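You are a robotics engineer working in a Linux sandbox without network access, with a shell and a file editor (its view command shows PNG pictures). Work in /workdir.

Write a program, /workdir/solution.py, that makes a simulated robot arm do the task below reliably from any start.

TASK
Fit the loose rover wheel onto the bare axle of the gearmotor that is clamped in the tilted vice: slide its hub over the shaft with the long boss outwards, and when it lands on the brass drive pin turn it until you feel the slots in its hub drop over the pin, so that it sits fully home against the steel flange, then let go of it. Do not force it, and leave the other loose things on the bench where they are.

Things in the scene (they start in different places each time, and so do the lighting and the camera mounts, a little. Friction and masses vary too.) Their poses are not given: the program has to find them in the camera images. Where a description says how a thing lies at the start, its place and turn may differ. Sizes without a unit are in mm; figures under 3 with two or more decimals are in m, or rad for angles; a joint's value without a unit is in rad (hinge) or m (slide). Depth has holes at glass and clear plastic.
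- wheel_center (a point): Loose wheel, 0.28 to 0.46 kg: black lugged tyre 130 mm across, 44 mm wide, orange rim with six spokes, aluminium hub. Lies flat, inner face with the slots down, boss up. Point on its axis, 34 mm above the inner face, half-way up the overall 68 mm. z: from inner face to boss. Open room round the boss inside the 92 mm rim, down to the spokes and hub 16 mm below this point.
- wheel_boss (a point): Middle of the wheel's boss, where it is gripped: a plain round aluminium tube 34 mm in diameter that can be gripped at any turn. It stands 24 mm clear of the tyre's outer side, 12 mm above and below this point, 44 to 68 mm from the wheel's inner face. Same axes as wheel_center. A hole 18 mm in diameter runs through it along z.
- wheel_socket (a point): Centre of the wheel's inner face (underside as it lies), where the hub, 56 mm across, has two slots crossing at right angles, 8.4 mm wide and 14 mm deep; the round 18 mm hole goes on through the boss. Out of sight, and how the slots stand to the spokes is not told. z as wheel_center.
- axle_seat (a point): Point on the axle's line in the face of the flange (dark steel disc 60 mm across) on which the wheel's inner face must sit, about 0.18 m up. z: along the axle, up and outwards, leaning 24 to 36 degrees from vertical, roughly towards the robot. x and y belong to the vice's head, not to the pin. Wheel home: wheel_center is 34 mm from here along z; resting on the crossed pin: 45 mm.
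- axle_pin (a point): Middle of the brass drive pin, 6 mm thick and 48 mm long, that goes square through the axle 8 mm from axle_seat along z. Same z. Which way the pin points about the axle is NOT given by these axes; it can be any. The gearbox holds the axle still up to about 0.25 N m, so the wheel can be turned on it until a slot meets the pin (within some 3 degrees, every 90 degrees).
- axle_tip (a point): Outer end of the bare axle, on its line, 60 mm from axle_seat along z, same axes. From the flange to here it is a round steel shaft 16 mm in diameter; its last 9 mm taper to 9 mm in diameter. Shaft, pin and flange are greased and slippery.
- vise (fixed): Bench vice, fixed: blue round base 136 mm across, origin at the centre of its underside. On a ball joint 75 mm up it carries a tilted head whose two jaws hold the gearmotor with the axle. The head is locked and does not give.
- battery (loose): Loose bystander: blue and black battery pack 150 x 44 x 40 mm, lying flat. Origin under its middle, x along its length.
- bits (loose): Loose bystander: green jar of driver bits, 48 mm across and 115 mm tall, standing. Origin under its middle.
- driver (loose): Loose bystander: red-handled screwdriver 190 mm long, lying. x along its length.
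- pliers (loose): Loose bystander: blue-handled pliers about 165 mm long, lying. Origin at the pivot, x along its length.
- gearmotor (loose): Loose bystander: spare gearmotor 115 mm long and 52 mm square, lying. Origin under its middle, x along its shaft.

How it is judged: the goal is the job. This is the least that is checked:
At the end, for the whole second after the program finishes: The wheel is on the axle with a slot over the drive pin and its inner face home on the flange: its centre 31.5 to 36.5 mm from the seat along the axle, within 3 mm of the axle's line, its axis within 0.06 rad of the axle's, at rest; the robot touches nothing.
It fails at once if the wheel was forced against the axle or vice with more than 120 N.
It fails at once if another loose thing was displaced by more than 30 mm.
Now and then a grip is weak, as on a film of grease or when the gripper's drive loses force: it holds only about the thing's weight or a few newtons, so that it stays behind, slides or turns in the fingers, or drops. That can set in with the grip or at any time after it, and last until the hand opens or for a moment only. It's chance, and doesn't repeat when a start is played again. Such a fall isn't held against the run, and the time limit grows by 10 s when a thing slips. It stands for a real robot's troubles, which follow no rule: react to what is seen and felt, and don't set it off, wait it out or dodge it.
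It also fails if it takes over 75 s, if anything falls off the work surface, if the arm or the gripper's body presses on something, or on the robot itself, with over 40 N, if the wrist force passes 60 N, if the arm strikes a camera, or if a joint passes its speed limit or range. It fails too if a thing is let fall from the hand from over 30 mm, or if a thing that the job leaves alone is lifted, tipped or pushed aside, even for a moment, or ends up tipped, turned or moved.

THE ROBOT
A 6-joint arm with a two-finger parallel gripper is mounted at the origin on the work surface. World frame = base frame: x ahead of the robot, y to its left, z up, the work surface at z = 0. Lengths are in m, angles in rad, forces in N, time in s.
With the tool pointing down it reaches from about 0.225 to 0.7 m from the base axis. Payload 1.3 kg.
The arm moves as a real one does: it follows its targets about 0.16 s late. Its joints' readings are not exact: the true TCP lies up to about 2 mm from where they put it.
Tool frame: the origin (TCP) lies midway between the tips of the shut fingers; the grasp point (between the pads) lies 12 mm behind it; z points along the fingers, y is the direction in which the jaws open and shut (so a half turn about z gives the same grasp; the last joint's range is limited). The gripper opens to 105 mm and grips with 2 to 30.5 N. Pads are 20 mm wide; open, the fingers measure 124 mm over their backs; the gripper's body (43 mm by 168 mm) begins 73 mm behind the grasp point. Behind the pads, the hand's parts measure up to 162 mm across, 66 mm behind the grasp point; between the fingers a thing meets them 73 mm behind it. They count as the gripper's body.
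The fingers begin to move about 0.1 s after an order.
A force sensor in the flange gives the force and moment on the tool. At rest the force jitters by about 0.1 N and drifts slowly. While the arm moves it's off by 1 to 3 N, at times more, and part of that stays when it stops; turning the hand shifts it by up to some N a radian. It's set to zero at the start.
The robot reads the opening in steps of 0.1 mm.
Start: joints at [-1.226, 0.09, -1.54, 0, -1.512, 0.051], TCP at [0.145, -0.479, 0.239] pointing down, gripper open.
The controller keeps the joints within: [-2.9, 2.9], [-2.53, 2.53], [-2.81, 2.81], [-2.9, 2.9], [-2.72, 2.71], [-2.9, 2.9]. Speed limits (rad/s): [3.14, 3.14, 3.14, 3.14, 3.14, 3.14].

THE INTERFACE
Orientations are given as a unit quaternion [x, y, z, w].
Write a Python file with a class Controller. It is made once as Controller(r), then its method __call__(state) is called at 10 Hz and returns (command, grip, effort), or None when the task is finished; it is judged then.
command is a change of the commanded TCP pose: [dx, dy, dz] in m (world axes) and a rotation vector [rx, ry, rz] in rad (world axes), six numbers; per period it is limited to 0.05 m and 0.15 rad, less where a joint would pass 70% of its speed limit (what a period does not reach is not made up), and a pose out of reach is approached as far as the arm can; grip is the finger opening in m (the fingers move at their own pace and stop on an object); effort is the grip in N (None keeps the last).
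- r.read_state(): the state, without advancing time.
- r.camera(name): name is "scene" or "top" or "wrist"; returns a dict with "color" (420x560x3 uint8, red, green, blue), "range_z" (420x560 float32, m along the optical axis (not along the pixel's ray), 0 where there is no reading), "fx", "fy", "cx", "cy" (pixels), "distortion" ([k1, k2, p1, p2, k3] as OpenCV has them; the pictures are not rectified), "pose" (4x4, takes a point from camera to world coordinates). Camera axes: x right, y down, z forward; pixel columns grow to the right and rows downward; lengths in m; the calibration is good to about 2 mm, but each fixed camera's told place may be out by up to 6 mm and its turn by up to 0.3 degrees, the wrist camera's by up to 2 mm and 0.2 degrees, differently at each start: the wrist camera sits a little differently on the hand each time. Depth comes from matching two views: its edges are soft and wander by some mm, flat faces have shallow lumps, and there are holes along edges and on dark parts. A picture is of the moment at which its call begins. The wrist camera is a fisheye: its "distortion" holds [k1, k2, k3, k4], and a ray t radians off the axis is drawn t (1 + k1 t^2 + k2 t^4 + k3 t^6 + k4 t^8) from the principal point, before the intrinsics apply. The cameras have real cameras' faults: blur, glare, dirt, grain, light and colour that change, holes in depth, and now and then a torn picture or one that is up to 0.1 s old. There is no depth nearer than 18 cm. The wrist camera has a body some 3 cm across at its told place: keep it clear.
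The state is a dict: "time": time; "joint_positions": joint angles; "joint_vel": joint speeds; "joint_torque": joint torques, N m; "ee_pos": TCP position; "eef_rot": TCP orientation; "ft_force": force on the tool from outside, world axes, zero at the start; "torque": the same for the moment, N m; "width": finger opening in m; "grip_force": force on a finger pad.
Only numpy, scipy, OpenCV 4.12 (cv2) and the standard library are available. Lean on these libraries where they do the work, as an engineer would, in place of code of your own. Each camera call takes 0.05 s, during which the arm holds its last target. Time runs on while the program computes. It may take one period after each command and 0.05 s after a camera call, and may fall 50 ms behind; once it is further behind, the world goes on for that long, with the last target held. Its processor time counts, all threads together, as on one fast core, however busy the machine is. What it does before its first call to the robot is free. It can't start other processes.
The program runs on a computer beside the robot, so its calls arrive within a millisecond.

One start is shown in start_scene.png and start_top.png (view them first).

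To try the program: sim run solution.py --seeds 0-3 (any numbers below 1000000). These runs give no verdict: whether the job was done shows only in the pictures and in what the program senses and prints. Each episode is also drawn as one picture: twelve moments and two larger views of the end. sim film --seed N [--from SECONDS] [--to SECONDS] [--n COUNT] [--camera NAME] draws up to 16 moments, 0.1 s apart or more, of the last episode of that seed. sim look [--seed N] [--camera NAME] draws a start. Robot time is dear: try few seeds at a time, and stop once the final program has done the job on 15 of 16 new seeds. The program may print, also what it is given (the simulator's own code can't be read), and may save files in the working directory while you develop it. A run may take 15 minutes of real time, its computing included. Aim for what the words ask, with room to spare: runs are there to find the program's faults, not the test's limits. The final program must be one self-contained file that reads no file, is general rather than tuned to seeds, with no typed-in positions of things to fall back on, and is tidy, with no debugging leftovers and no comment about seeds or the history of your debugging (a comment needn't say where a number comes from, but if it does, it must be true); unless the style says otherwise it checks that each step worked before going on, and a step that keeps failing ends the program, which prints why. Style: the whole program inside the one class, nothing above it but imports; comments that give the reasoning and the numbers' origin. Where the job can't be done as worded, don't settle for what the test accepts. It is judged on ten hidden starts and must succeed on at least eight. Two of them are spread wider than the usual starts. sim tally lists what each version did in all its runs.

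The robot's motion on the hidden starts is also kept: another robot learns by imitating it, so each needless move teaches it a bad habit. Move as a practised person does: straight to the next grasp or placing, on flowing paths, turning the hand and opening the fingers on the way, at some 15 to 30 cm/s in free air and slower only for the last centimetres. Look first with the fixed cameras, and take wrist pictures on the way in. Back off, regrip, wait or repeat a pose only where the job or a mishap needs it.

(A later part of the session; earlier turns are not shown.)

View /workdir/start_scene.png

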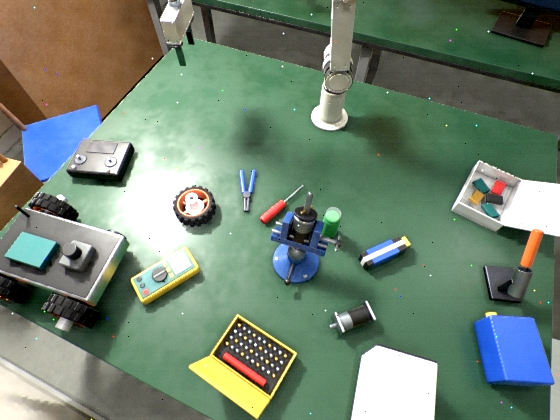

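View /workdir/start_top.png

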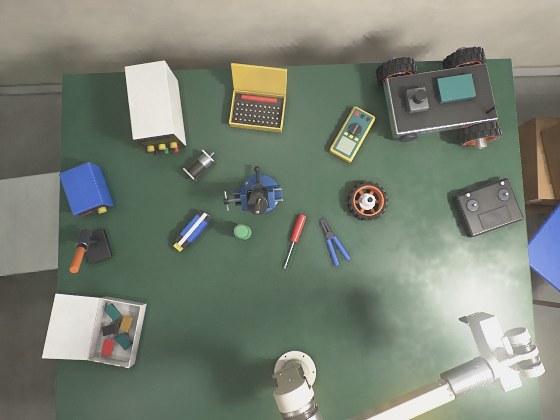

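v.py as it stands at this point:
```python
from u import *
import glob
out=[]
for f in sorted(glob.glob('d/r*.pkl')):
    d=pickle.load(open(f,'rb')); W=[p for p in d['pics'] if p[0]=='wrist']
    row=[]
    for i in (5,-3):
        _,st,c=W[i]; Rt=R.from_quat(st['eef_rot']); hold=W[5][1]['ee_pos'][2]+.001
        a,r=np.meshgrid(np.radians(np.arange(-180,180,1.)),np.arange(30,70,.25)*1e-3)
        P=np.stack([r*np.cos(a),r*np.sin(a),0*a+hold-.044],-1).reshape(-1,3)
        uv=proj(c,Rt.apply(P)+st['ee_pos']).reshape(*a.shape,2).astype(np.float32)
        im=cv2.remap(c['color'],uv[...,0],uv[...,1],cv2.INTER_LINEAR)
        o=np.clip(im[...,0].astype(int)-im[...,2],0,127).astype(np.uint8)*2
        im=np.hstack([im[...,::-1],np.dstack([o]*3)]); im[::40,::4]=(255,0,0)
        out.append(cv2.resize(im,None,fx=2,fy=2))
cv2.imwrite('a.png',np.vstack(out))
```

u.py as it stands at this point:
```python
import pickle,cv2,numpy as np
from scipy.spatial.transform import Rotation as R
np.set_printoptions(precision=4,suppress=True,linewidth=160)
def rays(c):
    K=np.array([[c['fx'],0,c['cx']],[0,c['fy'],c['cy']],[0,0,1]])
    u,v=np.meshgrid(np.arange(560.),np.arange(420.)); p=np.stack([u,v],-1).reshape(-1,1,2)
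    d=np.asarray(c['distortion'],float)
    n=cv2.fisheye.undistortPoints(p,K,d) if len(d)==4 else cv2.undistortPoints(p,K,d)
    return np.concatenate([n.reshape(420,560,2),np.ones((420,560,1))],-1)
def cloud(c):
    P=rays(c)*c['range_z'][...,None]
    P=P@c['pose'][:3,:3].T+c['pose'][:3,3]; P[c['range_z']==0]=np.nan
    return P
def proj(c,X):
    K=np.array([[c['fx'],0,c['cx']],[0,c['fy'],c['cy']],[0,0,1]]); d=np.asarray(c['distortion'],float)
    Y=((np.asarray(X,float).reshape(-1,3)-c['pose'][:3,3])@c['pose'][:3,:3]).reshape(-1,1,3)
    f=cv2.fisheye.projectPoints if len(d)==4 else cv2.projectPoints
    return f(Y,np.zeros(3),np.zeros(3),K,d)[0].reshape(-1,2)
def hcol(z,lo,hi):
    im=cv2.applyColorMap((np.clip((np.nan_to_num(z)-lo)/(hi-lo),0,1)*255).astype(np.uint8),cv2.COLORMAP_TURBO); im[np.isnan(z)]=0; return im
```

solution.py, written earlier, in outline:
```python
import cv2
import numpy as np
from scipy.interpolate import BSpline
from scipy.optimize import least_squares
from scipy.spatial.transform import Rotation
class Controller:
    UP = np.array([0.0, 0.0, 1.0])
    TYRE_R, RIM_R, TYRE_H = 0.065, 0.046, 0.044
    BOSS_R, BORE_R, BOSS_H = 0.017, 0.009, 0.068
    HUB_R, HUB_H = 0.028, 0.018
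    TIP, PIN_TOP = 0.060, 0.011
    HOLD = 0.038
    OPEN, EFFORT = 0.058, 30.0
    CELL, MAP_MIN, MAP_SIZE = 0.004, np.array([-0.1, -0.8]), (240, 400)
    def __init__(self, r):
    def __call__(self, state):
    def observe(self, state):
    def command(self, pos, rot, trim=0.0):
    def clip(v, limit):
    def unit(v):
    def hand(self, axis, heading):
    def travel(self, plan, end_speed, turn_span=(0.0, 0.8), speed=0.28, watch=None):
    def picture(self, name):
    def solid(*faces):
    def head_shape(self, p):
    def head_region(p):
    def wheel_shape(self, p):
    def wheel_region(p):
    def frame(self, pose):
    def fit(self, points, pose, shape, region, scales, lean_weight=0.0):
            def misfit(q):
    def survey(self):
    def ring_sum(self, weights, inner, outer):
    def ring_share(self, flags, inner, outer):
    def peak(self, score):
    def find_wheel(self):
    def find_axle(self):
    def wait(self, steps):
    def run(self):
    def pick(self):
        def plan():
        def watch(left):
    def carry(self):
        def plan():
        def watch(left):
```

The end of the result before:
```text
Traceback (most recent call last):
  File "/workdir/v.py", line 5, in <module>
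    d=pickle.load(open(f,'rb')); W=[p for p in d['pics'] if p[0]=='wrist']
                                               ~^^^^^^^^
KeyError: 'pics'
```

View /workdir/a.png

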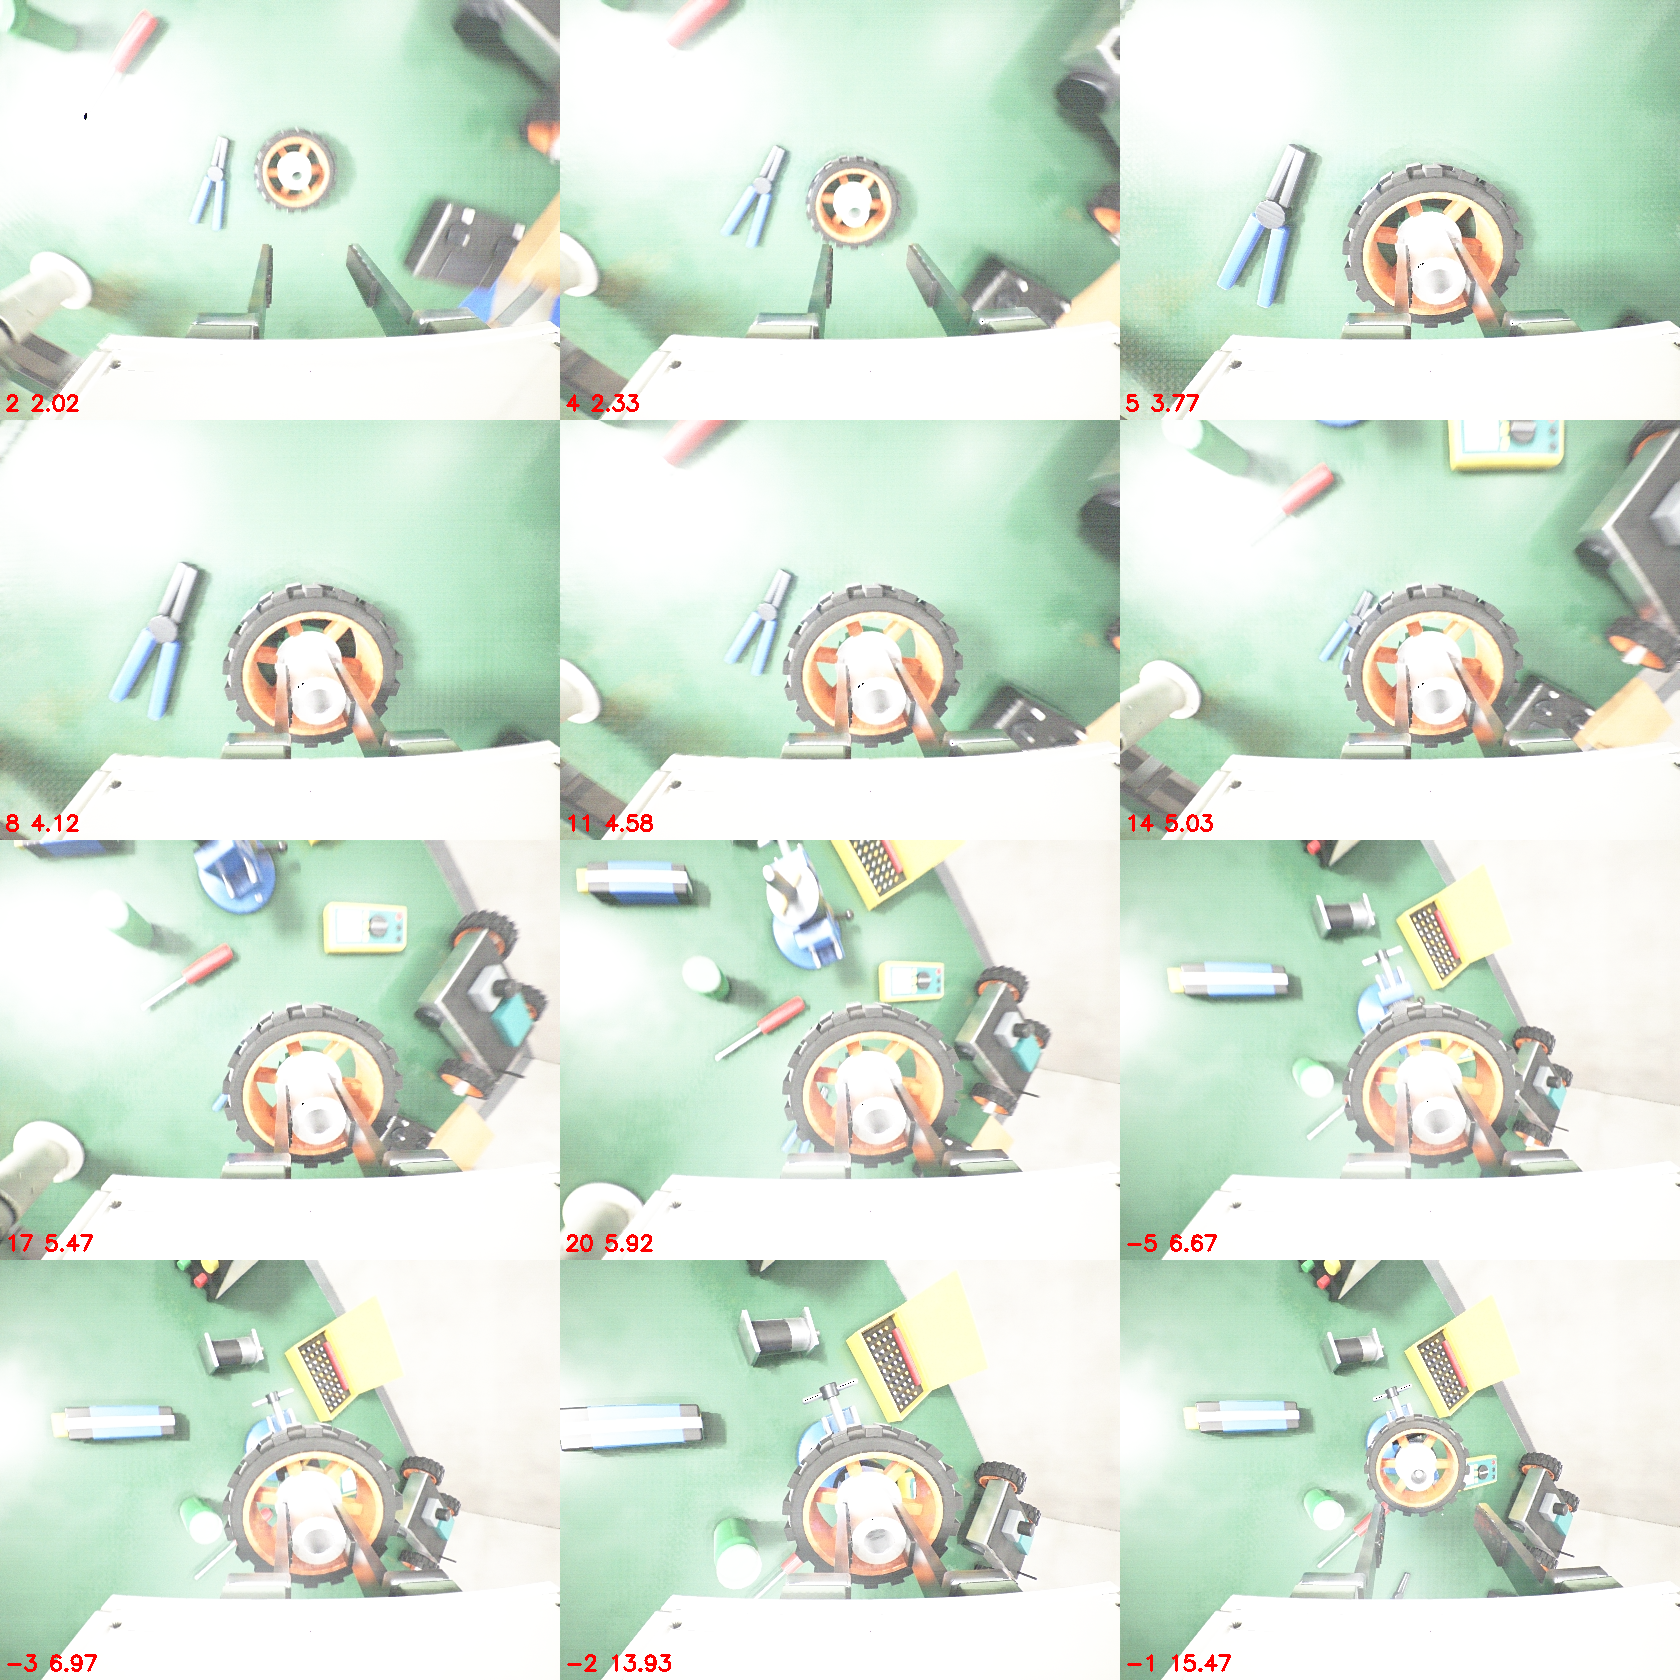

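```bash
cd /workdir; mv d/res.pkl d/_res.pkl; python3 v.py
```

View /workdir/a.png

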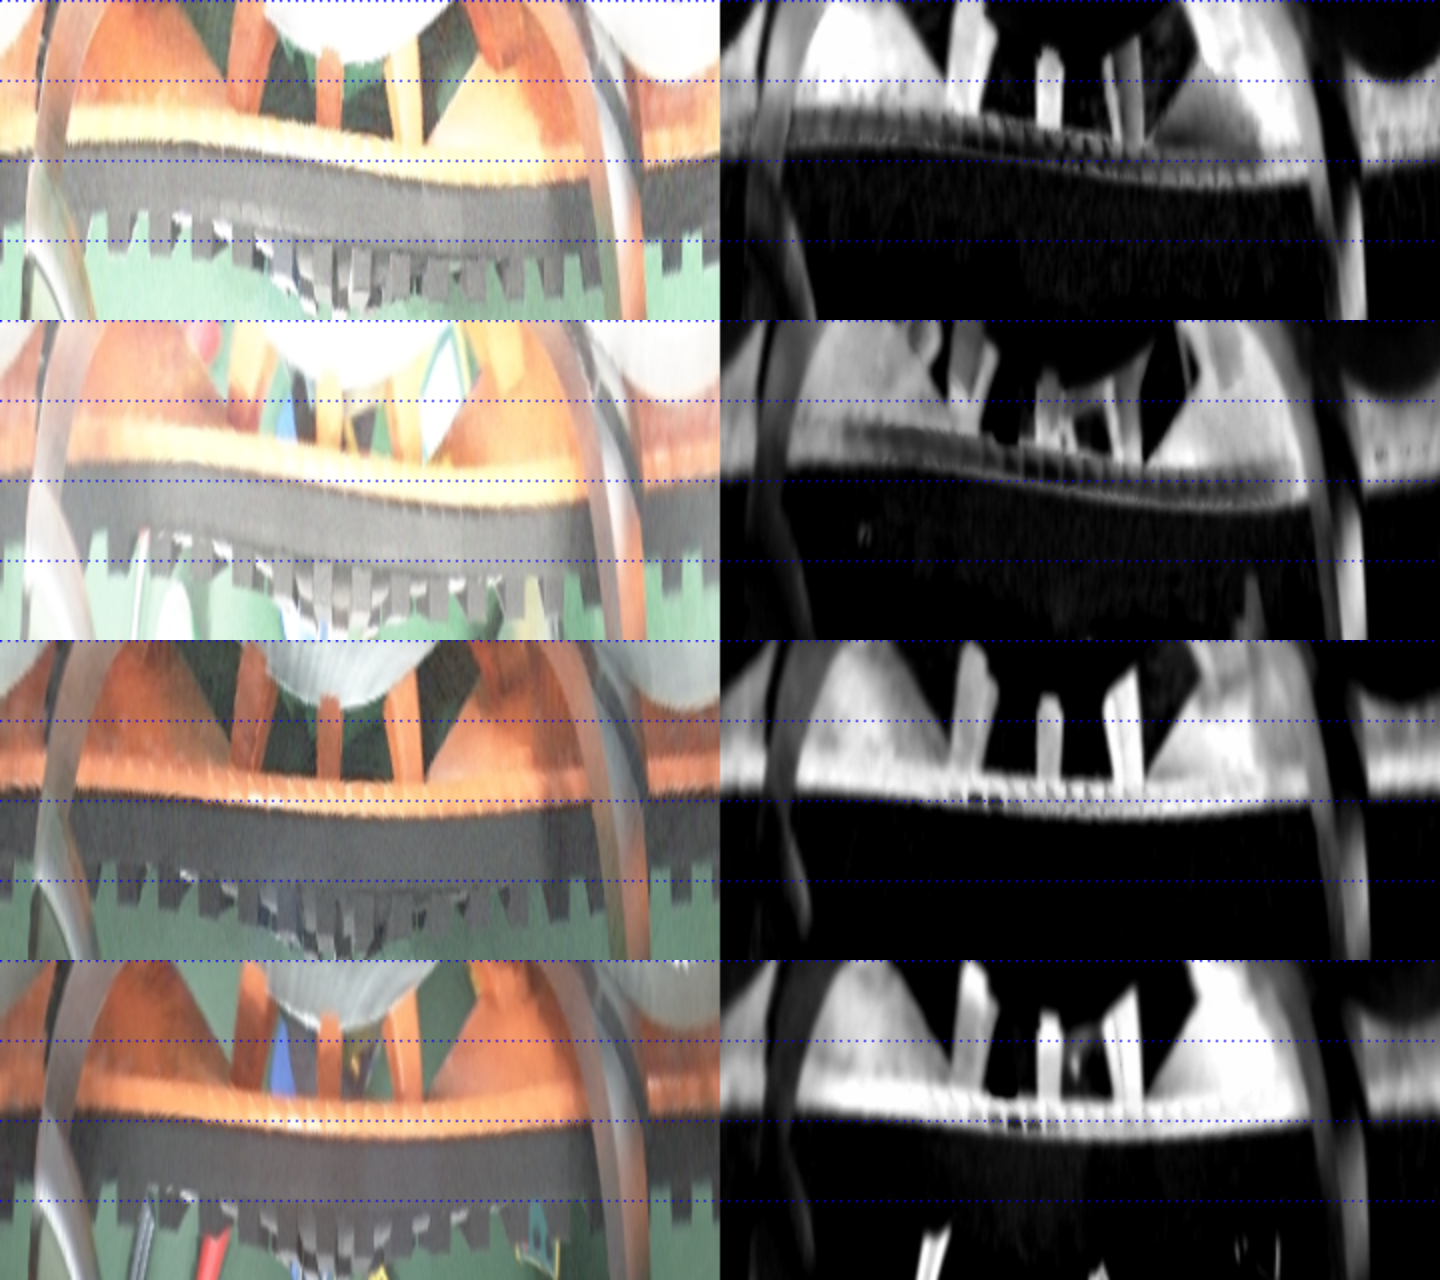

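```bash
cd /workdir; cat > solution.py <<'E'
import cv2
import numpy as np
from scipy.interpolate import BSpline
from scipy.ndimage import gaussian_filter1d, maximum_filter1d
from scipy.optimize import least_squares
from scipy.spatial.transform import Rotation


class Controller:
    """Fits the loose wheel onto the axle in the vice.

    The fixed cameras find wheel and axle to some 6 mm. The wrist camera refines each on the way
    in and also measures the wheel in the hand, so its own mounting error cancels between the
    two. Sliding on and finding the slot go by force. A last look, with the hand off, checks that
    the wheel is home. The job is one generator that yields a command each period.

    A pose of wheel or axle is five numbers: its origin (centre of the wheel's inner face, or the
    axle's seat) and the x and y of its unit axis. "Height" is that of the wheel's inner face over
    the seat, along the axle.
    """

    # Sizes from the task's description.
    TYRE_H, BOSS_R, BORE_R, BOSS_H, HUB_R, HUB_H = 0.044, 0.017, 0.009, 0.068, 0.028, 0.018
    TIP, TAPER, PIN_TOP = 0.060, 0.051, 0.011
    # Radius of the edge between orange rim and black tyre, measured in wrist pictures.
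    RIM_EDGE = 0.0504
    # Finger tips over the inner face: 32 mm of boss between the pads, 18 mm to spare over the
    # spokes, and the gripper's body (85 mm behind the tips) stays above the 115 mm jar.
    HOLD = 0.036
    # This opening leaves 12 mm each side of the boss, and the fingers' backs fit the 92 mm rim.
    OPEN, EFFORT = 0.058, 30.0
    # Push along the axle: enough to spring into a slot, far below the 60 N wrist limit.
    PUSH = 9.0
    # Plan-view grid for the coarse search; it covers what the arm can reach ahead of it.
    CELL, MAP_MIN, MAP_SIZE = 0.004, np.array([-0.1, -0.8]), (240, 400)

    def __init__(self, r):
        self.r = r
        self.rays = {}
        self.cmd_pos = None
        self.grip = self.OPEN
        self.program = self.run()

    def __call__(self, state):
        self.observe(state)
        try:
            return next(self.program, None)
        except RuntimeError as why:
            print(f"Stopped at {self.time:.1f} s: {why}.")
            return None

    # ------------------------------------------------------------------ the job

    def run(self):
        self.survey(("top", "scene"))
        self.axle = self.find_axle()
        self.wheel = self.find_wheel()
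        if self.wheel is None:
            raise RuntimeError("no wheel lying boss up was found")
        self.picture("wrist")  # builds the fisheye's ray table before the arm is under way
        on_axle = False
        for _ in range(6):
            if (yield from self.grasp(on_axle)):
                if on_axle or (yield from self.carry()):
                    yield from self.fit_on(on_axle)
            height = yield from self.let_go_and_look()
            on_axle = height is not None
            if on_axle and height < 0.004:  # home is 0, resting on the pin 11 mm
                print(f"The wheel is home: seen {height * 1000:.1f} mm from the flange.")
                return
            print(f"At {self.time:.1f} s the wheel is not home, and is taken again.")
        raise RuntimeError("the wheel is not home after six grasps")

    def grasp(self, on_axle):
        """Comes in along the wheel's axis and grips the boss. True if the wheel is then held."""
        if not on_axle:
            self.heading = self.choose_heading()
        self.grip, fits = self.OPEN, []
        over = (self.cmd_pos - self.wheel[:3]) @ self.frame(self.wheel)
        # From afar the hand stays high until it is over the wheel; the camera needs that too.
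        stations = (0.25, 0.12) if np.hypot(*over[:2]) > 0.05 else ((over[2] + self.HOLD) / 2, 0.075)

        def plan():
            axis = self.frame(self.wheel)[:, 2]
            return [self.wheel[:3] + h * axis for h in (*stations, self.HOLD)], self.hand(axis)

        def watch(left):
            if 0.075 < left < 0.21:  # nearer than this, the wheel is too close for depth
                pose = self.see_wheel(self.picture("wrist")["points"], self.wheel)
                if pose is not None:
                    fits.append(pose)
                    self.wheel = np.median(fits[-3:], 0)

        yield from self.travel(plan, 0.02, watch=watch, turn_span=(0.0, 0.75))
        # The fingers start 0.1 s late and need 0.2 s more, in which the arm catches up.
        self.grip = 0.0
        for step in range(10):
            yield self.command(self.cmd_pos, self.cmd_rot)
            if step >= 2 and self.state["width"] < 2 * self.BOSS_R + 0.002:
                break
        depth = (self.pos - self.wheel[:3]) @ self.frame(self.wheel)[:, 2]
        self.held = np.array([0.0, 0.0, depth - self.TYRE_H, 0.0])
        for _ in range(3):
            seen = self.see_rim(self.picture("wrist"), self.held)
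            if seen is not None and self.boss_in_fingers():
                self.held, self.sightings, self.unseen = seen, [seen], 0
                return True
        return False

    def carry(self):
        """Takes the wheel to just over the axle's tip. False if it was lost or set down again."""
        start, gripped, fits = self.cmd_pos.copy(), self.held, []

        def plan():
            seat, axis = self.axle[:3], self.frame(self.axle)[:, 2]
            pos, rot = self.hand_for(seat + self.TIP * axis, axis)
            side = np.r_[(start - seat)[:2], 0.0]
            side = self.unit(side - axis * (side @ axis))
            # Up past the jar's height first, then in from the side, the camera leading so that it
            # sees the vice ahead of the tyre, and the wheel's face some 40 mm over the tip.
            return [np.r_[start[:2], 0.27], pos + 0.045 * axis + 0.13 * side,
                    pos + 0.04 * axis, pos + 0.014 * axis], rot

        def watch(left):
            cam = self.picture("wrist")
            if not self.track_wheel(cam):
                return "lost"
            # A grip that gives while the wheel is still near its place will not last the way.
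            if self.pos[2] - start[2] < 0.12 and abs(self.sightings[-1][2] - gripped[2]) > 0.005:
                return "sliding"
            if 0.07 < left < 0.27:
                pose, count, share = self.fit(cam["points"], self.axle, self.head_shape,
                                              self.head_region, (0.004, 0.001))
                if count > 1200 and share > 0.75:
                    fits.append(pose)
                    self.axle = np.median(fits[-5:], 0)  # the median drops stale and torn pictures

        mishap = yield from self.travel(plan, 0.04, watch=watch, turn_span=(0.25, 0.85), speed=0.24)
        if mishap:
            print(f"At {self.time:.1f} s the wheel is {mishap}.")
        if mishap == "sliding":
            yield from self.set_down()
        return not mishap

    def set_down(self):
        """Lowers a sliding wheel back to its place, allowing for how far it has slid."""
        def plan():
            rot = self.cmd_rot
            return [self.wheel[:3] - rot.apply(self.in_hand()[0])], rot

        yield from self.travel(plan, 0.03, speed=0.2,
                               watch=lambda left: not self.track_wheel(self.picture("wrist")))

    def fit_on(self, on_axle):
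        """Slides the held wheel down the axle and turns it until it is home, or the grip fails."""
        for _ in range(3):
            outcome = "landed" if on_axle else (yield from self.slide_on())
            if on_axle:
                self.zero = self.wrench()
            if outcome == "landed":
                yield from self.turn_home()
            if outcome != "stuck":
                return
            print(f"At {self.time:.1f} s the hub does not go on, and is offered up again.")
            axis = self.frame(self.axle)[:, 2]
            end = self.cmd_pos + (self.TIP + 0.016 - self.place()[2]) * axis
            rot = self.cmd_rot
            yield from self.travel(lambda: ([end], rot), 0.02, speed=0.06)
        raise RuntimeError("the hub will not go over the shaft")

    def slide_on(self):
        """Returns "landed" (on pin or flange), "stuck" (higher up) or "lost"."""
        frame = self.frame(self.axle)
        at, readings = np.array([0.0, 0.0, self.place(self.cmd_pos)[2]]), []
        # The last millimetres of free air, slowly: the arm closes in on the axle's line, and the
        # force sensor, which the turned hand has shifted by up to 10 N, is given a new zero.
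        while len(readings) < 3 or (np.hypot(*self.place()[:2]) > 0.0015 and len(readings) < 8):
            at[2] = max(at[2] - 0.0035, self.TIP + 0.003)
            yield self.command(*self.hand_for(self.axle[:3] + frame @ at, frame[:, 2]), trim=0.3)
            readings.append(self.wrench())
        self.zero = np.mean(readings[-2:], 0)
        blocked = 0
        for _ in range(150):
            force, height = self.contact()[0], self.place()[2]
            if not self.boss_in_fingers():
                return "lost"
            if height < self.PIN_TOP + 0.004 and force[2] > 0.5 * self.PUSH or height < 0.005:
                return "landed"
            # Give way sideways to the taper. The arm yields about 0.4 mm/N by itself.
            at[:2] += self.clip(self.unit(force[:2]) * max(np.hypot(*force[:2]) - 1.5, 0) * 1.2e-4, 0.0008)
            if force[2] > 0.6 * self.PUSH:
                blocked += 1
                if blocked % 4 == 0 and not self.track_wheel(self.picture("wrist")):
                    return "lost"
                if height > self.TAPER and blocked > 3:
                    # The hub's face is on the tip: spiral outwards, 4.5 mm a turn (the bore is
                    # 9 mm wider than the tip), until the tip finds the bore.
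                    angle = np.sqrt(4.2 * (blocked - 3))
                    at[:2] += 0.0015 * np.array([np.cos(angle), np.sin(angle)])
                if blocked > (50 if height > self.TAPER else 25):
                    return "stuck" if height > 0.025 else "landed"
            # 25 mm/s over the taper, 50 mm/s down the shaft, 12 mm/s onto the pin.
            pace = 0.0025 if at[2] > self.TAPER else np.clip((at[2] - self.PIN_TOP - 0.001) / 2, 0.0012, 0.005)
            at[2] -= self.feed(force[2], pace)
            yield self.command(*self.hand_for(self.axle[:3] + frame @ at, frame[:, 2]))
            self.debug("s", at)
        return "stuck" if self.place()[2] > 0.025 else "landed"

    def turn_home(self):
        """Turns the wheel under a light push until a slot takes the pin and the hub meets the flange."""
        axis = self.frame(self.axle)[:, 2]
        offset = self.in_hand()[0]
        centre, rot = self.cmd_pos + self.cmd_rot.apply(offset), self.cmd_rot
        way = 1.0 if self.state["joint_positions"][5] > 0 else -1.0  # towards the last joint's middle
        turned, firm, on_pin = 0.0, 0, []
        for _ in range(110):
            (force, moment), height = self.contact(), self.place()[2]
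            firm = firm + 1 if height < 0.004 and force[2] > 0.6 * self.PUSH else 0
            # Past the flange's level, or a slot and a half round, the fingers are only sliding on
            # the boss; the look that follows tells how the wheel stands.
            if firm >= 2 or height < -0.004 or abs(turned) > 2.3 or not self.boss_in_fingers():
                break
            if force[2] > 0.4 * self.PUSH and (not on_pin or height > np.median(on_pin[-8:]) - 0.001):
                on_pin.append(height)
            sunk = np.median(on_pin[-8:]) - height if on_pin else 0.0
            if height > 0.006 and sunk < 0.001:
                # A slot shows as a sudden loss of the push, which stops the turn.
                turned += way * 0.05 * np.clip(force[2] / (0.6 * self.PUSH) - 0.2, 0, 1)
            else:
                # The round pin now bears on the slot's edge: turn the way it pushes.
                turned += np.clip(0.12 * moment[2], -0.02, 0.02)
            centre = centre - self.feed(force[2], 0.002 if sunk > 0.001 and height > 0.006 else 0.001) * axis
            now = Rotation.from_rotvec(turned * axis) * rot
            yield self.command(centre - now.apply(offset), now)
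            self.debug("t", np.array([turned, sunk]))
        self.heading = self.cmd_rot.apply([1.0, 0.0, 0.0])

    def let_go_and_look(self):
        """Opens, draws back and finds the wheel. Returns its height if it is on the axle, else None."""
        self.grip = self.OPEN
        for _ in range(8):
            yield self.command(self.cmd_pos, self.cmd_rot)
            if self.state["width"] > 2 * self.BOSS_R + 0.004:
                break
        # Depth begins 18 cm from the camera, so the finger tips must be 0.12 m over the wheel's face.
        back = -self.cmd_rot.apply([0.0, 0.0, 1.0])
        at_axle = np.linalg.norm(self.cmd_pos - self.axle[:3]) < 0.16
        base = self.axle if at_axle else self.wheel
        rise = 0.13 - (self.cmd_pos - base[:3]) @ back
        if rise > 0.005:
            end, rot = self.cmd_pos + rise * back, self.cmd_rot
            yield from self.travel(lambda: ([end], rot), 0.04, speed=0.2)
        for attempt in range(8):
            yield self.command(self.cmd_pos, self.cmd_rot)
            points = self.picture("wrist")["points"]
            pose = self.see_wheel(points, np.r_[self.axle[:3] + 0.005 * self.frame(self.axle)[:, 2], self.axle[3:]])
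            if pose is not None:
                local = (pose[:3] - self.axle[:3]) @ self.frame(self.axle)
                if np.hypot(*local[:2]) < 0.01:
                    self.wheel = np.r_[pose[:3], self.axle[3:]]
                    self.debug("end", np.r_[local, (pose - self.axle)[3:]])
                    return local[2]
            if at_axle and attempt < 2:
                continue
            # A fallen wheel may still be rocking, so two looks must agree on where it lies.
            before, pose = self.wheel, self.see_wheel(points, self.wheel)
            if pose is None or pose[2] > 0.05:
                self.survey(("top", "scene", "wrist"))
                pose = self.find_wheel()
            if pose is not None:
                self.wheel = pose
                if np.linalg.norm(pose[:3] - before[:3]) < 0.006:
                    return None
        raise RuntimeError("the wheel is neither on the axle nor lying boss up within reach")

    def debug(self, *a):
        pass

    # ------------------------------------------------------------------ hand and wheel

    def choose_heading(self):
        """The way the camera's side of the hand faces while it holds the wheel.

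        Towards the vice, so that the camera sees the axle during the carry, and a little outwards
        to spare the last joint; turned from that only if camera or hand would come near something.
        """
        wish = self.unit(self.axle[:2] - self.wheel[:2]) + 0.5 * self.unit(self.wheel[:2])
        outward = np.arctan2(self.wheel[1], self.wheel[0])
        wish = np.clip(np.angle(complex(*wish) * np.exp(-1j * outward)), -1.9, 1.9) + outward
        near = self.cloud - self.wheel[:3]
        near = near[(np.hypot(near[:, 0], near[:, 1]) < 0.14) & (near[:, 2] > 0.1) & (near[:, 2] < 0.24)]
        choices = []
        for swing in (0.0, 0.3, -0.3, 0.6, -0.6, 0.9, -0.9):
            x, y, z = Rotation.from_euler("z", -wish - swing).apply(np.vstack([near, np.ones(3)])).T
            # Body 43 x 168 mm; camera 82 mm ahead, 21 mm aside and 144 mm over the tips; 15 mm spare.
            body = (np.abs(x) < 0.037) & (np.abs(y) < 0.099) & (z > self.HOLD + 0.07)
            camera = (x > 0) & (x < 0.112) & (np.abs(y - 0.021) < 0.03) & (z > self.HOLD + 0.114)
            choices.append((np.count_nonzero(body | camera) // 5, abs(swing), wish + swing))
        angle = min(choices)[2]
        return np.array([np.cos(angle), np.sin(angle), 0.0])

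    def hand(self, axis):
        """Orientation with the fingers pointing against the axis and tool x towards the heading."""
        x = self.unit(self.heading - axis * (self.heading @ axis))
        return Rotation.from_matrix(np.c_[x, np.cross(x, axis), -axis])

    def in_hand(self):
        """Centre of the wheel's inner face in the tool frame, and the wheel's pitch between the pads."""
        # The rim gives the pitch to about a degree; less than 2.5 degrees is taken as none.
        pitch = Rotation.from_euler("y", self.held[3] if abs(self.held[3]) > 0.044 else 0.0)
        return self.held[:3] + pitch.apply([0.0, 0.0, self.TYRE_H]), pitch

    def hand_for(self, point, axis):
        """The hand's pose that puts the held wheel's inner face at the point, square to the axis."""
        offset, pitch = self.in_hand()
        rot = self.hand(axis) * pitch.inv()
        return point - rot.apply(offset), rot

    def place(self, tcp=None):
        """Where the held wheel's inner face is in the axle's frame."""
        face = (self.pos if tcp is None else tcp) + self.rot.apply(self.in_hand()[0])
        return (face - self.axle[:3]) @ self.frame(self.axle)

    def boss_in_fingers(self):
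        return abs(self.state["width"] - 2 * self.BOSS_R) < 0.005

    def track_wheel(self, cam):
        """Follows the wheel in the hand. False once it has left the fingers."""
        seen = self.see_rim(cam, self.sightings[-1])
        self.unseen = self.unseen + 1 if seen is None else 0
        if seen is not None:
            self.sightings.append(seen)
            self.held = np.median(self.sightings[-3:], 0)
        self.debug("h", seen)
        return self.boss_in_fingers()

    def wrench(self):
        return np.r_[self.state["ft_force"], self.state["torque"]]

    def contact(self):
        """Force and moment since the last zero, in the axle's frame."""
        return (self.wrench() - self.zero).reshape(2, 3) @ self.frame(self.axle)

    def feed(self, push, pace):
        """Advance along the axle in one period: the pace while free, then closing in on PUSH."""
        # In contact the arm gives some 8 N/mm and answers 0.26 s late, hence the low gain.
        if push < 0.35 * self.PUSH:
            return pace
        return max((self.PUSH - push) * 5e-5, -0.001)

    # ------------------------------------------------------------------ motion

    def observe(self, state):
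        self.state, self.time = state, state["time"]
        self.pos, self.rot = np.array(state["ee_pos"]), Rotation.from_quat(state["eef_rot"])
        if self.cmd_pos is None:
            self.cmd_pos, self.cmd_rot, self.lag = self.pos, self.rot, np.zeros(6)
        self.waited = 0.0

    def command(self, pos, rot, trim=0.0):
        """The step to a pose.

        Commands are changes, so the commanded pose is kept here. In free air, trim pulls it towards
        the measured pose plus the expected lag, which takes out sag and steps the arm did not make.
        """
        miss = (Rotation.from_rotvec(self.lag[3:]) * self.rot * self.cmd_rot.inv()).as_rotvec()
        self.cmd_pos = self.cmd_pos + trim * (self.pos + self.lag[:3] - self.cmd_pos)
        self.cmd_rot = Rotation.from_rotvec(trim * miss) * self.cmd_rot
        move = self.clip(pos - self.cmd_pos, 0.05)
        turn = self.clip((rot * self.cmd_rot.inv()).as_rotvec(), 0.15)
        self.cmd_pos, self.cmd_rot = self.cmd_pos + move, Rotation.from_rotvec(turn) * self.cmd_rot
        # From logged motion: a step starts one period late and 31 % of the lag outlasts a period.
        self.lag = 0.31 * np.exp(-self.waited / 0.1) * self.lag + np.r_[move, turn]
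        return np.r_[move, turn], self.grip, self.EFFORT

    def travel(self, plan, end_speed, watch=None, turn_span=(0.0, 1.0), speed=0.28):
        """Follows a smooth curve through free air, turning the hand over a span of the way.

        plan() gives the curve's control points and the last orientation, and is asked every period,
        so the path follows the newest estimates. watch(metres left) may take a picture; if it
        returns something, the move ends with that.
        """
        start, start_rot = self.cmd_pos, self.cmd_rot
        grid = np.linspace(0, 1, 200)
        ramp = np.clip((grid - turn_span[0]) / (turn_span[1] - turn_span[0]), 0, 1)
        share = np.cumsum(np.minimum(np.minimum(ramp, 1 - ramp), 0.15))
        share /= share[-1]
        done, v, left = 0.0, 0.0, None
        while done < 1.0:
            mishap = watch(left) if watch and left else None
            if mishap:
                return mishap
            points, end_rot = plan()
            points = np.vstack([start, points])
            degree = min(2, len(points) - 1)
            knots = np.r_[[0] * degree, np.linspace(0, 1, len(points) - degree + 1), [1] * degree]
            path = BSpline(knots, points, degree)(grid)
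            arc = np.r_[0, np.cumsum(np.linalg.norm(np.diff(path, axis=0), axis=1))]
            length, dt = max(arc[-1], 1e-4), 0.1 + self.waited
            turn = (end_rot * start_rot.inv()).as_rotvec()
            # Speeds up at 0.7 m/s^2 and brakes at 0.35, and slows where the turn would pass the
            # 0.15 rad that a period allows.
            v = min(speed, v + 0.7 * dt, max(np.sqrt(0.7 * (1 - done) * length) - 0.175 * dt, end_speed))
            turned = np.linalg.norm(turn) * np.diff(np.interp([done, done + v * dt / length], grid, share))[0]
            v *= 0.135 / max(turned, 0.135)
            done = min(1.0, done + v * dt / length)
            left = (1 - done) * length
            pos = np.array([np.interp(done * length, arc, c) for c in path.T])
            yield self.command(pos, Rotation.from_rotvec(turn * np.interp(done, grid, share)) * start_rot, 0.3)

    @staticmethod
    def clip(v, limit):
        return v * min(1.0, limit / (np.linalg.norm(v) + 1e-12))

    @staticmethod
    def unit(v):
        return v / (np.linalg.norm(v) + 1e-12)

    # ------------------------------------------------------------------ seeing

    def picture(self, name):
        """A camera's picture, with its depth readings as points in the world."""
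        cam = self.r.camera(name)
        self.waited += 0.05
        pose = np.asarray(cam["pose"])
        cam["K"] = np.array([[cam["fx"], 0, cam["cx"]], [0, cam["fy"], cam["cy"]], [0, 0, 1]])
        cam["distortion"] = np.asarray(cam["distortion"], float)
        if name not in self.rays:
            h, w = cam["range_z"].shape
            pixels = np.mgrid[:w, :h].T.reshape(-1, 1, 2).astype(np.float32)
            undistort = cv2.fisheye.undistortPoints if name == "wrist" else cv2.undistortPoints
            xy = undistort(pixels, cam["K"], cam["distortion"]).reshape(h, w, 2)
            self.rays[name] = np.dstack([xy, np.ones((h, w), np.float32)])
            if name == "wrist":  # first taken at rest, so the two poses are of one moment
                self.mount = (self.rot.inv().as_matrix() @ pose[:3, :3], self.rot.inv().apply(pose[:3, 3] - self.pos))
        cam["seen"] = cam["range_z"] > 0
        cam["points"] = cv2.transform(self.rays[name] * cam["range_z"][..., None], pose[:3])[cam["seen"]]
        return cam

    def survey(self, names):
        """Gathers coloured points up to a little over the axle's tip, and their plan-view cells."""
        cams = [self.picture(name) for name in names]
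        points = np.vstack([c["points"] for c in cams])
        rgb = np.vstack([cv2.GaussianBlur(c["color"], (3, 3), 0)[c["seen"]] for c in cams])
        cell = ((points[:, :2] - self.MAP_MIN) / self.CELL).round().astype(int)
        keep = (cell >= 0).all(1) & (cell < self.MAP_SIZE).all(1) & (points[:, 2] > -0.02) & (points[:, 2] < 0.27)
        self.cloud, self.rgb = points[keep], rgb[keep].astype(np.float32)
        self.cells = np.ravel_multi_index(cell[keep].T, self.MAP_SIZE)

    def ring_share(self, flags, inner, outer):
        """For every cell, the share of flagged points among those in a ring round it."""
        n = int(outer / self.CELL) + 1
        r = np.hypot(*np.mgrid[-n:n + 1, -n:n + 1]) * self.CELL
        ring = ((r >= inner) & (r <= outer)).astype(np.float32)
        some, every = (cv2.filter2D(np.bincount(self.cells, w, np.prod(self.MAP_SIZE))
                                    .reshape(self.MAP_SIZE).astype(np.float32), -1, ring) for w in (flags, None))
        return np.maximum(some, 0) / (every + 5)

    def peak(self, score):
        """The best place within the arm's reach, and its score."""
        xy = np.moveaxis(np.indices(self.MAP_SIZE), 0, -1) * self.CELL + self.MAP_MIN
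        reach = np.linalg.norm(xy, axis=-1)
        score = score * ((reach > 0.2) & (reach < 0.8))
        best = np.unravel_index(score.argmax(), score.shape)
        return xy[best], score[best]

    def find_wheel(self):
        """A ring of the tyre's height with bench round it, a boss in it and an orange rim."""
        z, (red, green, blue) = self.cloud[:, 2], self.rgb.T
        orange = (red > 1.2 * green) & (red > 1.35 * blue) & (z < 0.08)
        xy, score = self.peak(self.ring_share((z > 0.025) & (z < 0.07), 0.046, 0.06)
                              * self.ring_share(z < 0.025, 0.074, 0.086)
                              * self.ring_share((z > 0.03) & (z < 0.09), 0.0, 0.017)
                              * (0.05 + self.ring_share(orange, 0.034, 0.05)))
        pose, _, share = self.fit(self.cloud, np.r_[xy, 0, 0, 0], self.wheel_shape, self.wheel_region, (0.004,))
        self.debug("wheel", np.r_[pose, score, share])
        return self.level(pose) if score > 0.08 and share > 0.7 else None

    def find_axle(self):
        """A patch at the flange's height with a spike on it and blue jaws beside it, standing alone."""
        z, (red, green, blue) = self.cloud[:, 2], self.rgb.T
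        jaws = (blue > 1.3 * red) & (blue > 1.1 * green) & (z > 0.08)
        xy, _ = self.peak(self.ring_share((z > 0.16) & (z < 0.21), 0.0, 0.03)
                          * (0.1 + np.sqrt(self.ring_share(z > 0.205, 0.0, 0.045)))
                          * (0.02 + self.ring_share(jaws, 0.03, 0.08))
                          * self.ring_share(z < 0.12, 0.09, 0.12))
        # The axle leans some 30 degrees, roughly towards the robot, from a seat 0.18 m up.
        fits = [self.fit(self.cloud, np.r_[xy, 0.18, 0.5 * np.cos(lean), 0.5 * np.sin(lean)],
                         self.head_shape, self.head_region, (0.006, 0.003))
                for lean in np.arctan2(-xy[1], -xy[0]) + np.array([-0.5, 0.0, 0.5])]
        pose, count, share = max(fits, key=lambda f: f[1] * f[2])
        self.debug("axle", np.r_[pose, count, share])
        if count < 300 or share < 0.7:
            raise RuntimeError("the axle was not found")
        return pose

    def see_wheel(self, points, guess):
        """The wheel's pose from wrist depth near a guess, or None if it is not there."""
        pose, count, share = self.fit(points, guess, self.wheel_shape, self.wheel_region, (0.004, 0.0012))
        self.debug("w", np.r_[pose, count, share])
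        return self.level(pose) if count > 1000 and share > 0.8 else None

    @staticmethod
    def level(pose):
        """A tilt under 2 degrees is the fit's noise on a wheel that lies flat."""
        return pose if np.hypot(*pose[3:]) > 0.035 else np.r_[pose[:3], 0.0, 0.0]

    def see_rim(self, cam, guess):
        """The held wheel is too near for depth, so the edge of its orange rim is fitted in colour.

        Returns that circle's centre in the tool frame and its pitch about tool y (the pads allow no
        roll), or None if it is not seen.
        """
        turn, shift = self.mount
        angles, radii = np.radians(np.arange(0, 360, 4)), np.arange(0.030, 0.076, 0.0005)
        flat = np.dstack([np.outer(np.cos(angles), radii), np.outer(np.sin(angles), radii),
                          np.zeros((len(angles), len(radii)))])
        rows = np.arange(len(angles))
        for scale in (0.002, 0.0004):
            spots = Rotation.from_euler("y", guess[3]).apply(flat.reshape(-1, 3)) + guess[:3] - shift
            pixels = cv2.fisheye.projectPoints((spots @ turn)[:, None], np.zeros(3), np.zeros(3),
                                               cam["K"], cam["distortion"])[0]
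            strip = cv2.remap(cam["color"], pixels.reshape(len(angles), -1, 2).astype(np.float32), None,
                              cv2.INTER_LINEAR).astype(float)
            red, warm = gaussian_filter1d([strip[..., 0], strip[..., 0] - strip[..., 2]], 1.2)
            # Along each spoke of samples: the steepest fall of red that has orange just inside it
            # and 7 mm of dark tyre outside.
            inside = np.roll(red, 3, 1) - np.roll(maximum_filter1d(red, 13), -9, 1)
            orange = np.roll(maximum_filter1d(warm, 7), 3, 1) - np.roll(warm, -8, 1)
            fall = -np.gradient(red, axis=1) * ((inside > 12) & (orange > 12))
            fall[:, :6] = fall[:, -15:] = 0
            best = fall.argmax(1)
            found = fall[rows, best] > 2
            if found.sum() < 35:
                return None
            window = best[found, None] + np.arange(-3, 4)
            weight = np.maximum(-np.gradient(red, axis=1)[rows[found, None], window], 0) ** 2
            sight = (spots.reshape(flat.shape)[rows[found, None], window] * weight[..., None]).sum(1)

            def misfit(q):
                normal = np.array([np.sin(q[3]), 0.0, np.cos(q[3])])
                hits = sight * ((q[:3] - shift) @ normal / (sight @ normal))[:, None] + shift
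                return np.linalg.norm(hits - q[:3], axis=1) - self.RIM_EDGE

            guess = least_squares(misfit, guess, loss="cauchy", f_scale=scale, x_scale=[1, 1, 1, 30], max_nfev=15).x
        return guess if np.count_nonzero(np.abs(misfit(guess)) < 0.0008) >= 35 else None

    def fit(self, points, pose, shape, region, scales):
        """Fits a solid to depth points, coarse to fine. Returns pose, points near it, share that agree."""
        points = points[(np.abs(points - pose[:3].astype(np.float32)) < 0.11).all(1)]
        for scale in scales:
            near = points[region((points - pose[:3]) @ self.frame(pose))]
            if len(near) < 100:
                return pose, 0, 0.0
            some = near[::len(near) // 800 + 1]
            result = least_squares(lambda q: shape((some - q[:3]) @ self.frame(q)), pose, loss="cauchy",
                                   f_scale=scale, x_scale=[1, 1, 1, 15, 15], max_nfev=12, ftol=1e-4)
            pose = result.x
        return pose, len(near), np.mean(np.abs(result.fun) < 2 * scale)

    @staticmethod
    def frame(pose):
        """Axes of a pose as columns: z its axis, y level (as the vice's jaws are)."""
        lean, way = np.arcsin(min(np.hypot(pose[3], pose[4]), 1.0)), np.arctan2(pose[4], pose[3])
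        return Rotation.from_euler("ZY", [way, lean]).as_matrix()

    @staticmethod
    def solid(*faces):
        """Signed distance to a solid, from the signed distances to its square-set faces."""
        faces = np.array(faces)
        return np.sqrt((np.maximum(faces, 0) ** 2).sum(0)) + np.minimum(faces.max(0), 0)

    def head_shape(self, p):
        """Shaft, flange, motor and jaws, at the sizes they show in wrist depth (which rounds edges off)."""
        x, y, z = np.abs(p[:, 0]), np.abs(p[:, 1]), p[:, 2]
        r = np.hypot(x, y)
        return np.min([self.solid(r - 0.0073 + 0.39 * np.maximum(z - self.TAPER, 0), z - self.TIP, -z - 0.01),
                       self.solid(r - 0.0292, z, -z - 0.012),
                       self.solid(r - 0.0253, z),
                       self.solid(x - 0.0253, y - 0.050, 0.027 - y, z + 0.0284)], 0)

    @staticmethod
    def head_region(p):
        return (np.abs(p[:, 0]) < 0.042) & (np.abs(p[:, 1]) < 0.062) & (p[:, 2] > -0.055) & (p[:, 2] < 0.07)

    def wheel_shape(self, p):
        """Tyre with rim (46 to 63 mm, between the lugs' tops and roots; edges rounded), boss and hub."""
        r, z = np.hypot(p[:, 0], p[:, 1]), p[:, 2]
        return np.min([self.solid(r - 0.060, 0.049 - r, z - self.TYRE_H + 0.003) - 0.003,
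                       self.solid(r - self.BOSS_R, self.BORE_R - r, z - self.BOSS_H),
                       self.solid(r - self.HUB_R, z - self.HUB_H)], 0)

    @staticmethod
    def wheel_region(p):
        """Above the spokes, whose turn is not known."""
        return (np.hypot(p[:, 0], p[:, 1]) < 0.075) & (p[:, 2] > 0.022) & (p[:, 2] < 0.08)
E
cat >> rec.py <<'E'
    def debug(s, k, a):
        if k in 'st':
            f, m = s.contact(); print(f"{k} {s.time:.1f}", (a*1e3).round(1), (s.place()*1e3).round(1), f.round(1), m.round(2))
        elif a is None: print(k, f"{s.time:.1f}", None)
        else: print(k, f"{s.time:.1f}", np.round(a, 4))
E
cat > v.py <<'E'
from u import *
from solution import Controller
import glob,time
class Rb:
    def camera(s,n): return dict(s.c)
for f in sorted(glob.glob('d/r*.pkl')):
    d=pickle.load(open(f,'rb')); W=[p for p in d['pics'] if p[0]=='wrist']
    r=Rb(); c=Controller(r); c.observe(W[0][1]); r.c=W[0][2]; c.picture('wrist')
    print(W[5][1]['ee_pos'][2]+.001-.044)
    for k,w in enumerate(W[5:]):
        r.c=w[2]; t=time.process_time(); cam=c.picture('wrist'); t1=time.process_time()
        g=np.array([0,0,-.014,0.]); s=c.see_rim(cam,g); t2=time.process_time()
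        print(None if s is None else (s*1e3).round(1),[None if q is None else (q*1e3).round(0) for q in (c.see_rim(cam,g+e) for e in([0,0,-.018,0],[0,0,.018,0],[.005,0,-.01,.3]))] if k%5==0 else '',round(t1-t,3),round(t2-t1,3))
E
OMP_NUM_THREADS=1 OPENBLAS_NUM_THREADS=1 python3 v.py
```

```text
-0.013816424878632529
[  0.6   2.7 -13.3   4.1] [array([  1.,   3., -13.,   3.]), array([  1.,   3., -13.,   4.]), array([  1.,   3., -13.,   4.])] 0.009 0.025
[  0.6   2.7 -13.3   4.3]  0.006 0.021
[  0.6   2.8 -13.3   4.2]  0.009 0.019
[  1.    2.6 -13.8  -0.4]  0.006 0.02
[  0.9   2.7 -13.7  -1.1]  0.009 0.023
[  1.    2.6 -13.8  -0.6] [array([  1.,   3., -14.,  -1.]), array([  1.,   3., -14.,  -0.]), array([  1.,   3., -14.,  -0.])] 0.011 0.022
[  1.    2.6 -14.    2.3]  0.01 0.021
[  1.    2.5 -14.1   1.8]  0.012 0.021
[  1.2   2.5 -14.1   1.6]  0.011 0.023
[  1.1   2.6 -13.9   3.1]  0.017 0.021
[  1.1   2.7 -13.9   3.6] [None, array([  1.,   3., -14.,   4.]), array([  1.,   3., -14.,   4.])] 0.01 0.023
[  1.1   2.7 -13.8   0.7]  0.01 0.021
[  1.1   2.7 -13.8  -0.5]  0.01 0.02
[  1.1   2.7 -13.8  -1.2]  0.01 0.02
[  1.1   2.7 -13.8  -0.2]  0.01 0.02
[  1.    2.8 -13.8  -0.3] [array([  1.,   3., -14.,  -0.]), array([  1.,   3., -14.,  -0.]), array([  1.,   3., -14.,  -0.])] 0.01 0.019
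[  1.1   2.7 -13.9   0.5]  0.01 0.022
[  1.1   2.7 -13.9   1.9]  0.01 0.022
[  1.1   2.6 -13.8   0.6]  0.01 0.021
[  1.1   2.6 -13.8   1.8]  0.009 0.015
[  1.1   2.6 -13.9   2.8] [None, array([  1.,   3., -14.,   3.]), array([  1.,   3., -14.,   3.])] 0.008 0.015
[  1.1   2.6 -13.8   3.1]  0.008 0.015
[  1.    2.7 -13.6   0.2]  0.008 0.015
[  0.6   2.7 -13.4  -4.2]  0.009 0.017
None  0.009 0.029
-0.014959537505970375
[  1.3   0.8 -14.2  -0.5] [array([  1.,   1., -14.,  -0.]), array([  1.,   1., -14.,  -0.]), array([  1.,   1., -14.,  -0.])] 0.006 0.017
[  1.3   0.8 -14.2  -0.2]  0.004 0.015
[  1.3   0.8 -14.2  -0.6]  0.004 0.015
[  1.4   0.7 -14.4   1.4]  0.004 0.014
[  1.5   0.7 -14.4  -1.3]  0.006 0.015
[  1.5   0.7 -14.4  -1.8] [None, array([  1.,   1., -14.,  -2.]), array([  1.,   1., -14.,  -2.])] 0.008 0.015
[  1.5   0.7 -14.4  -0.4]  0.011 0.017
[  1.5   0.7 -14.5   0.8]  0.009 0.016
[  1.5   0.7 -14.4  -1.5]  0.009 0.016
[  1.6   0.7 -14.5  -0.9]  0.009 0.014
[  1.6   0.7 -14.5  -2.6] [None, array([  2.,   1., -15.,  -3.]), array([  2.,   1., -15.,  -3.])] 0.009 0.015
[  1.6   0.7 -14.5  -1.6]  0.009 0.014
[  1.6   0.7 -14.4  -2.3]  0.009 0.016
[  1.6   0.7 -14.4  -2.7]  0.009 0.016
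[  1.6   0.7 -14.4  -5.2]  0.009 0.014
[  1.5   0.7 -14.3  -5.8] [None, array([  2.,   1., -14.,  -6.]), array([  2.,   1., -14.,  -6.])] 0.009 0.017
[  1.5   0.7 -14.4  -3.3]  0.009 0.015
[  1.5   0.7 -14.4  -3.8]  0.009 0.016
[  1.5   0.7 -14.4  -4.4]  0.01 0.015
[  1.5   0.8 -14.3  -5. ]  0.009 0.015
[  1.2   0.8 -14.3 -22.5] [None, array([  1.,   1., -14., -23.]), array([  1.,   1., -14., -23.])] 0.009 0.016
None  0.008 0.027
```

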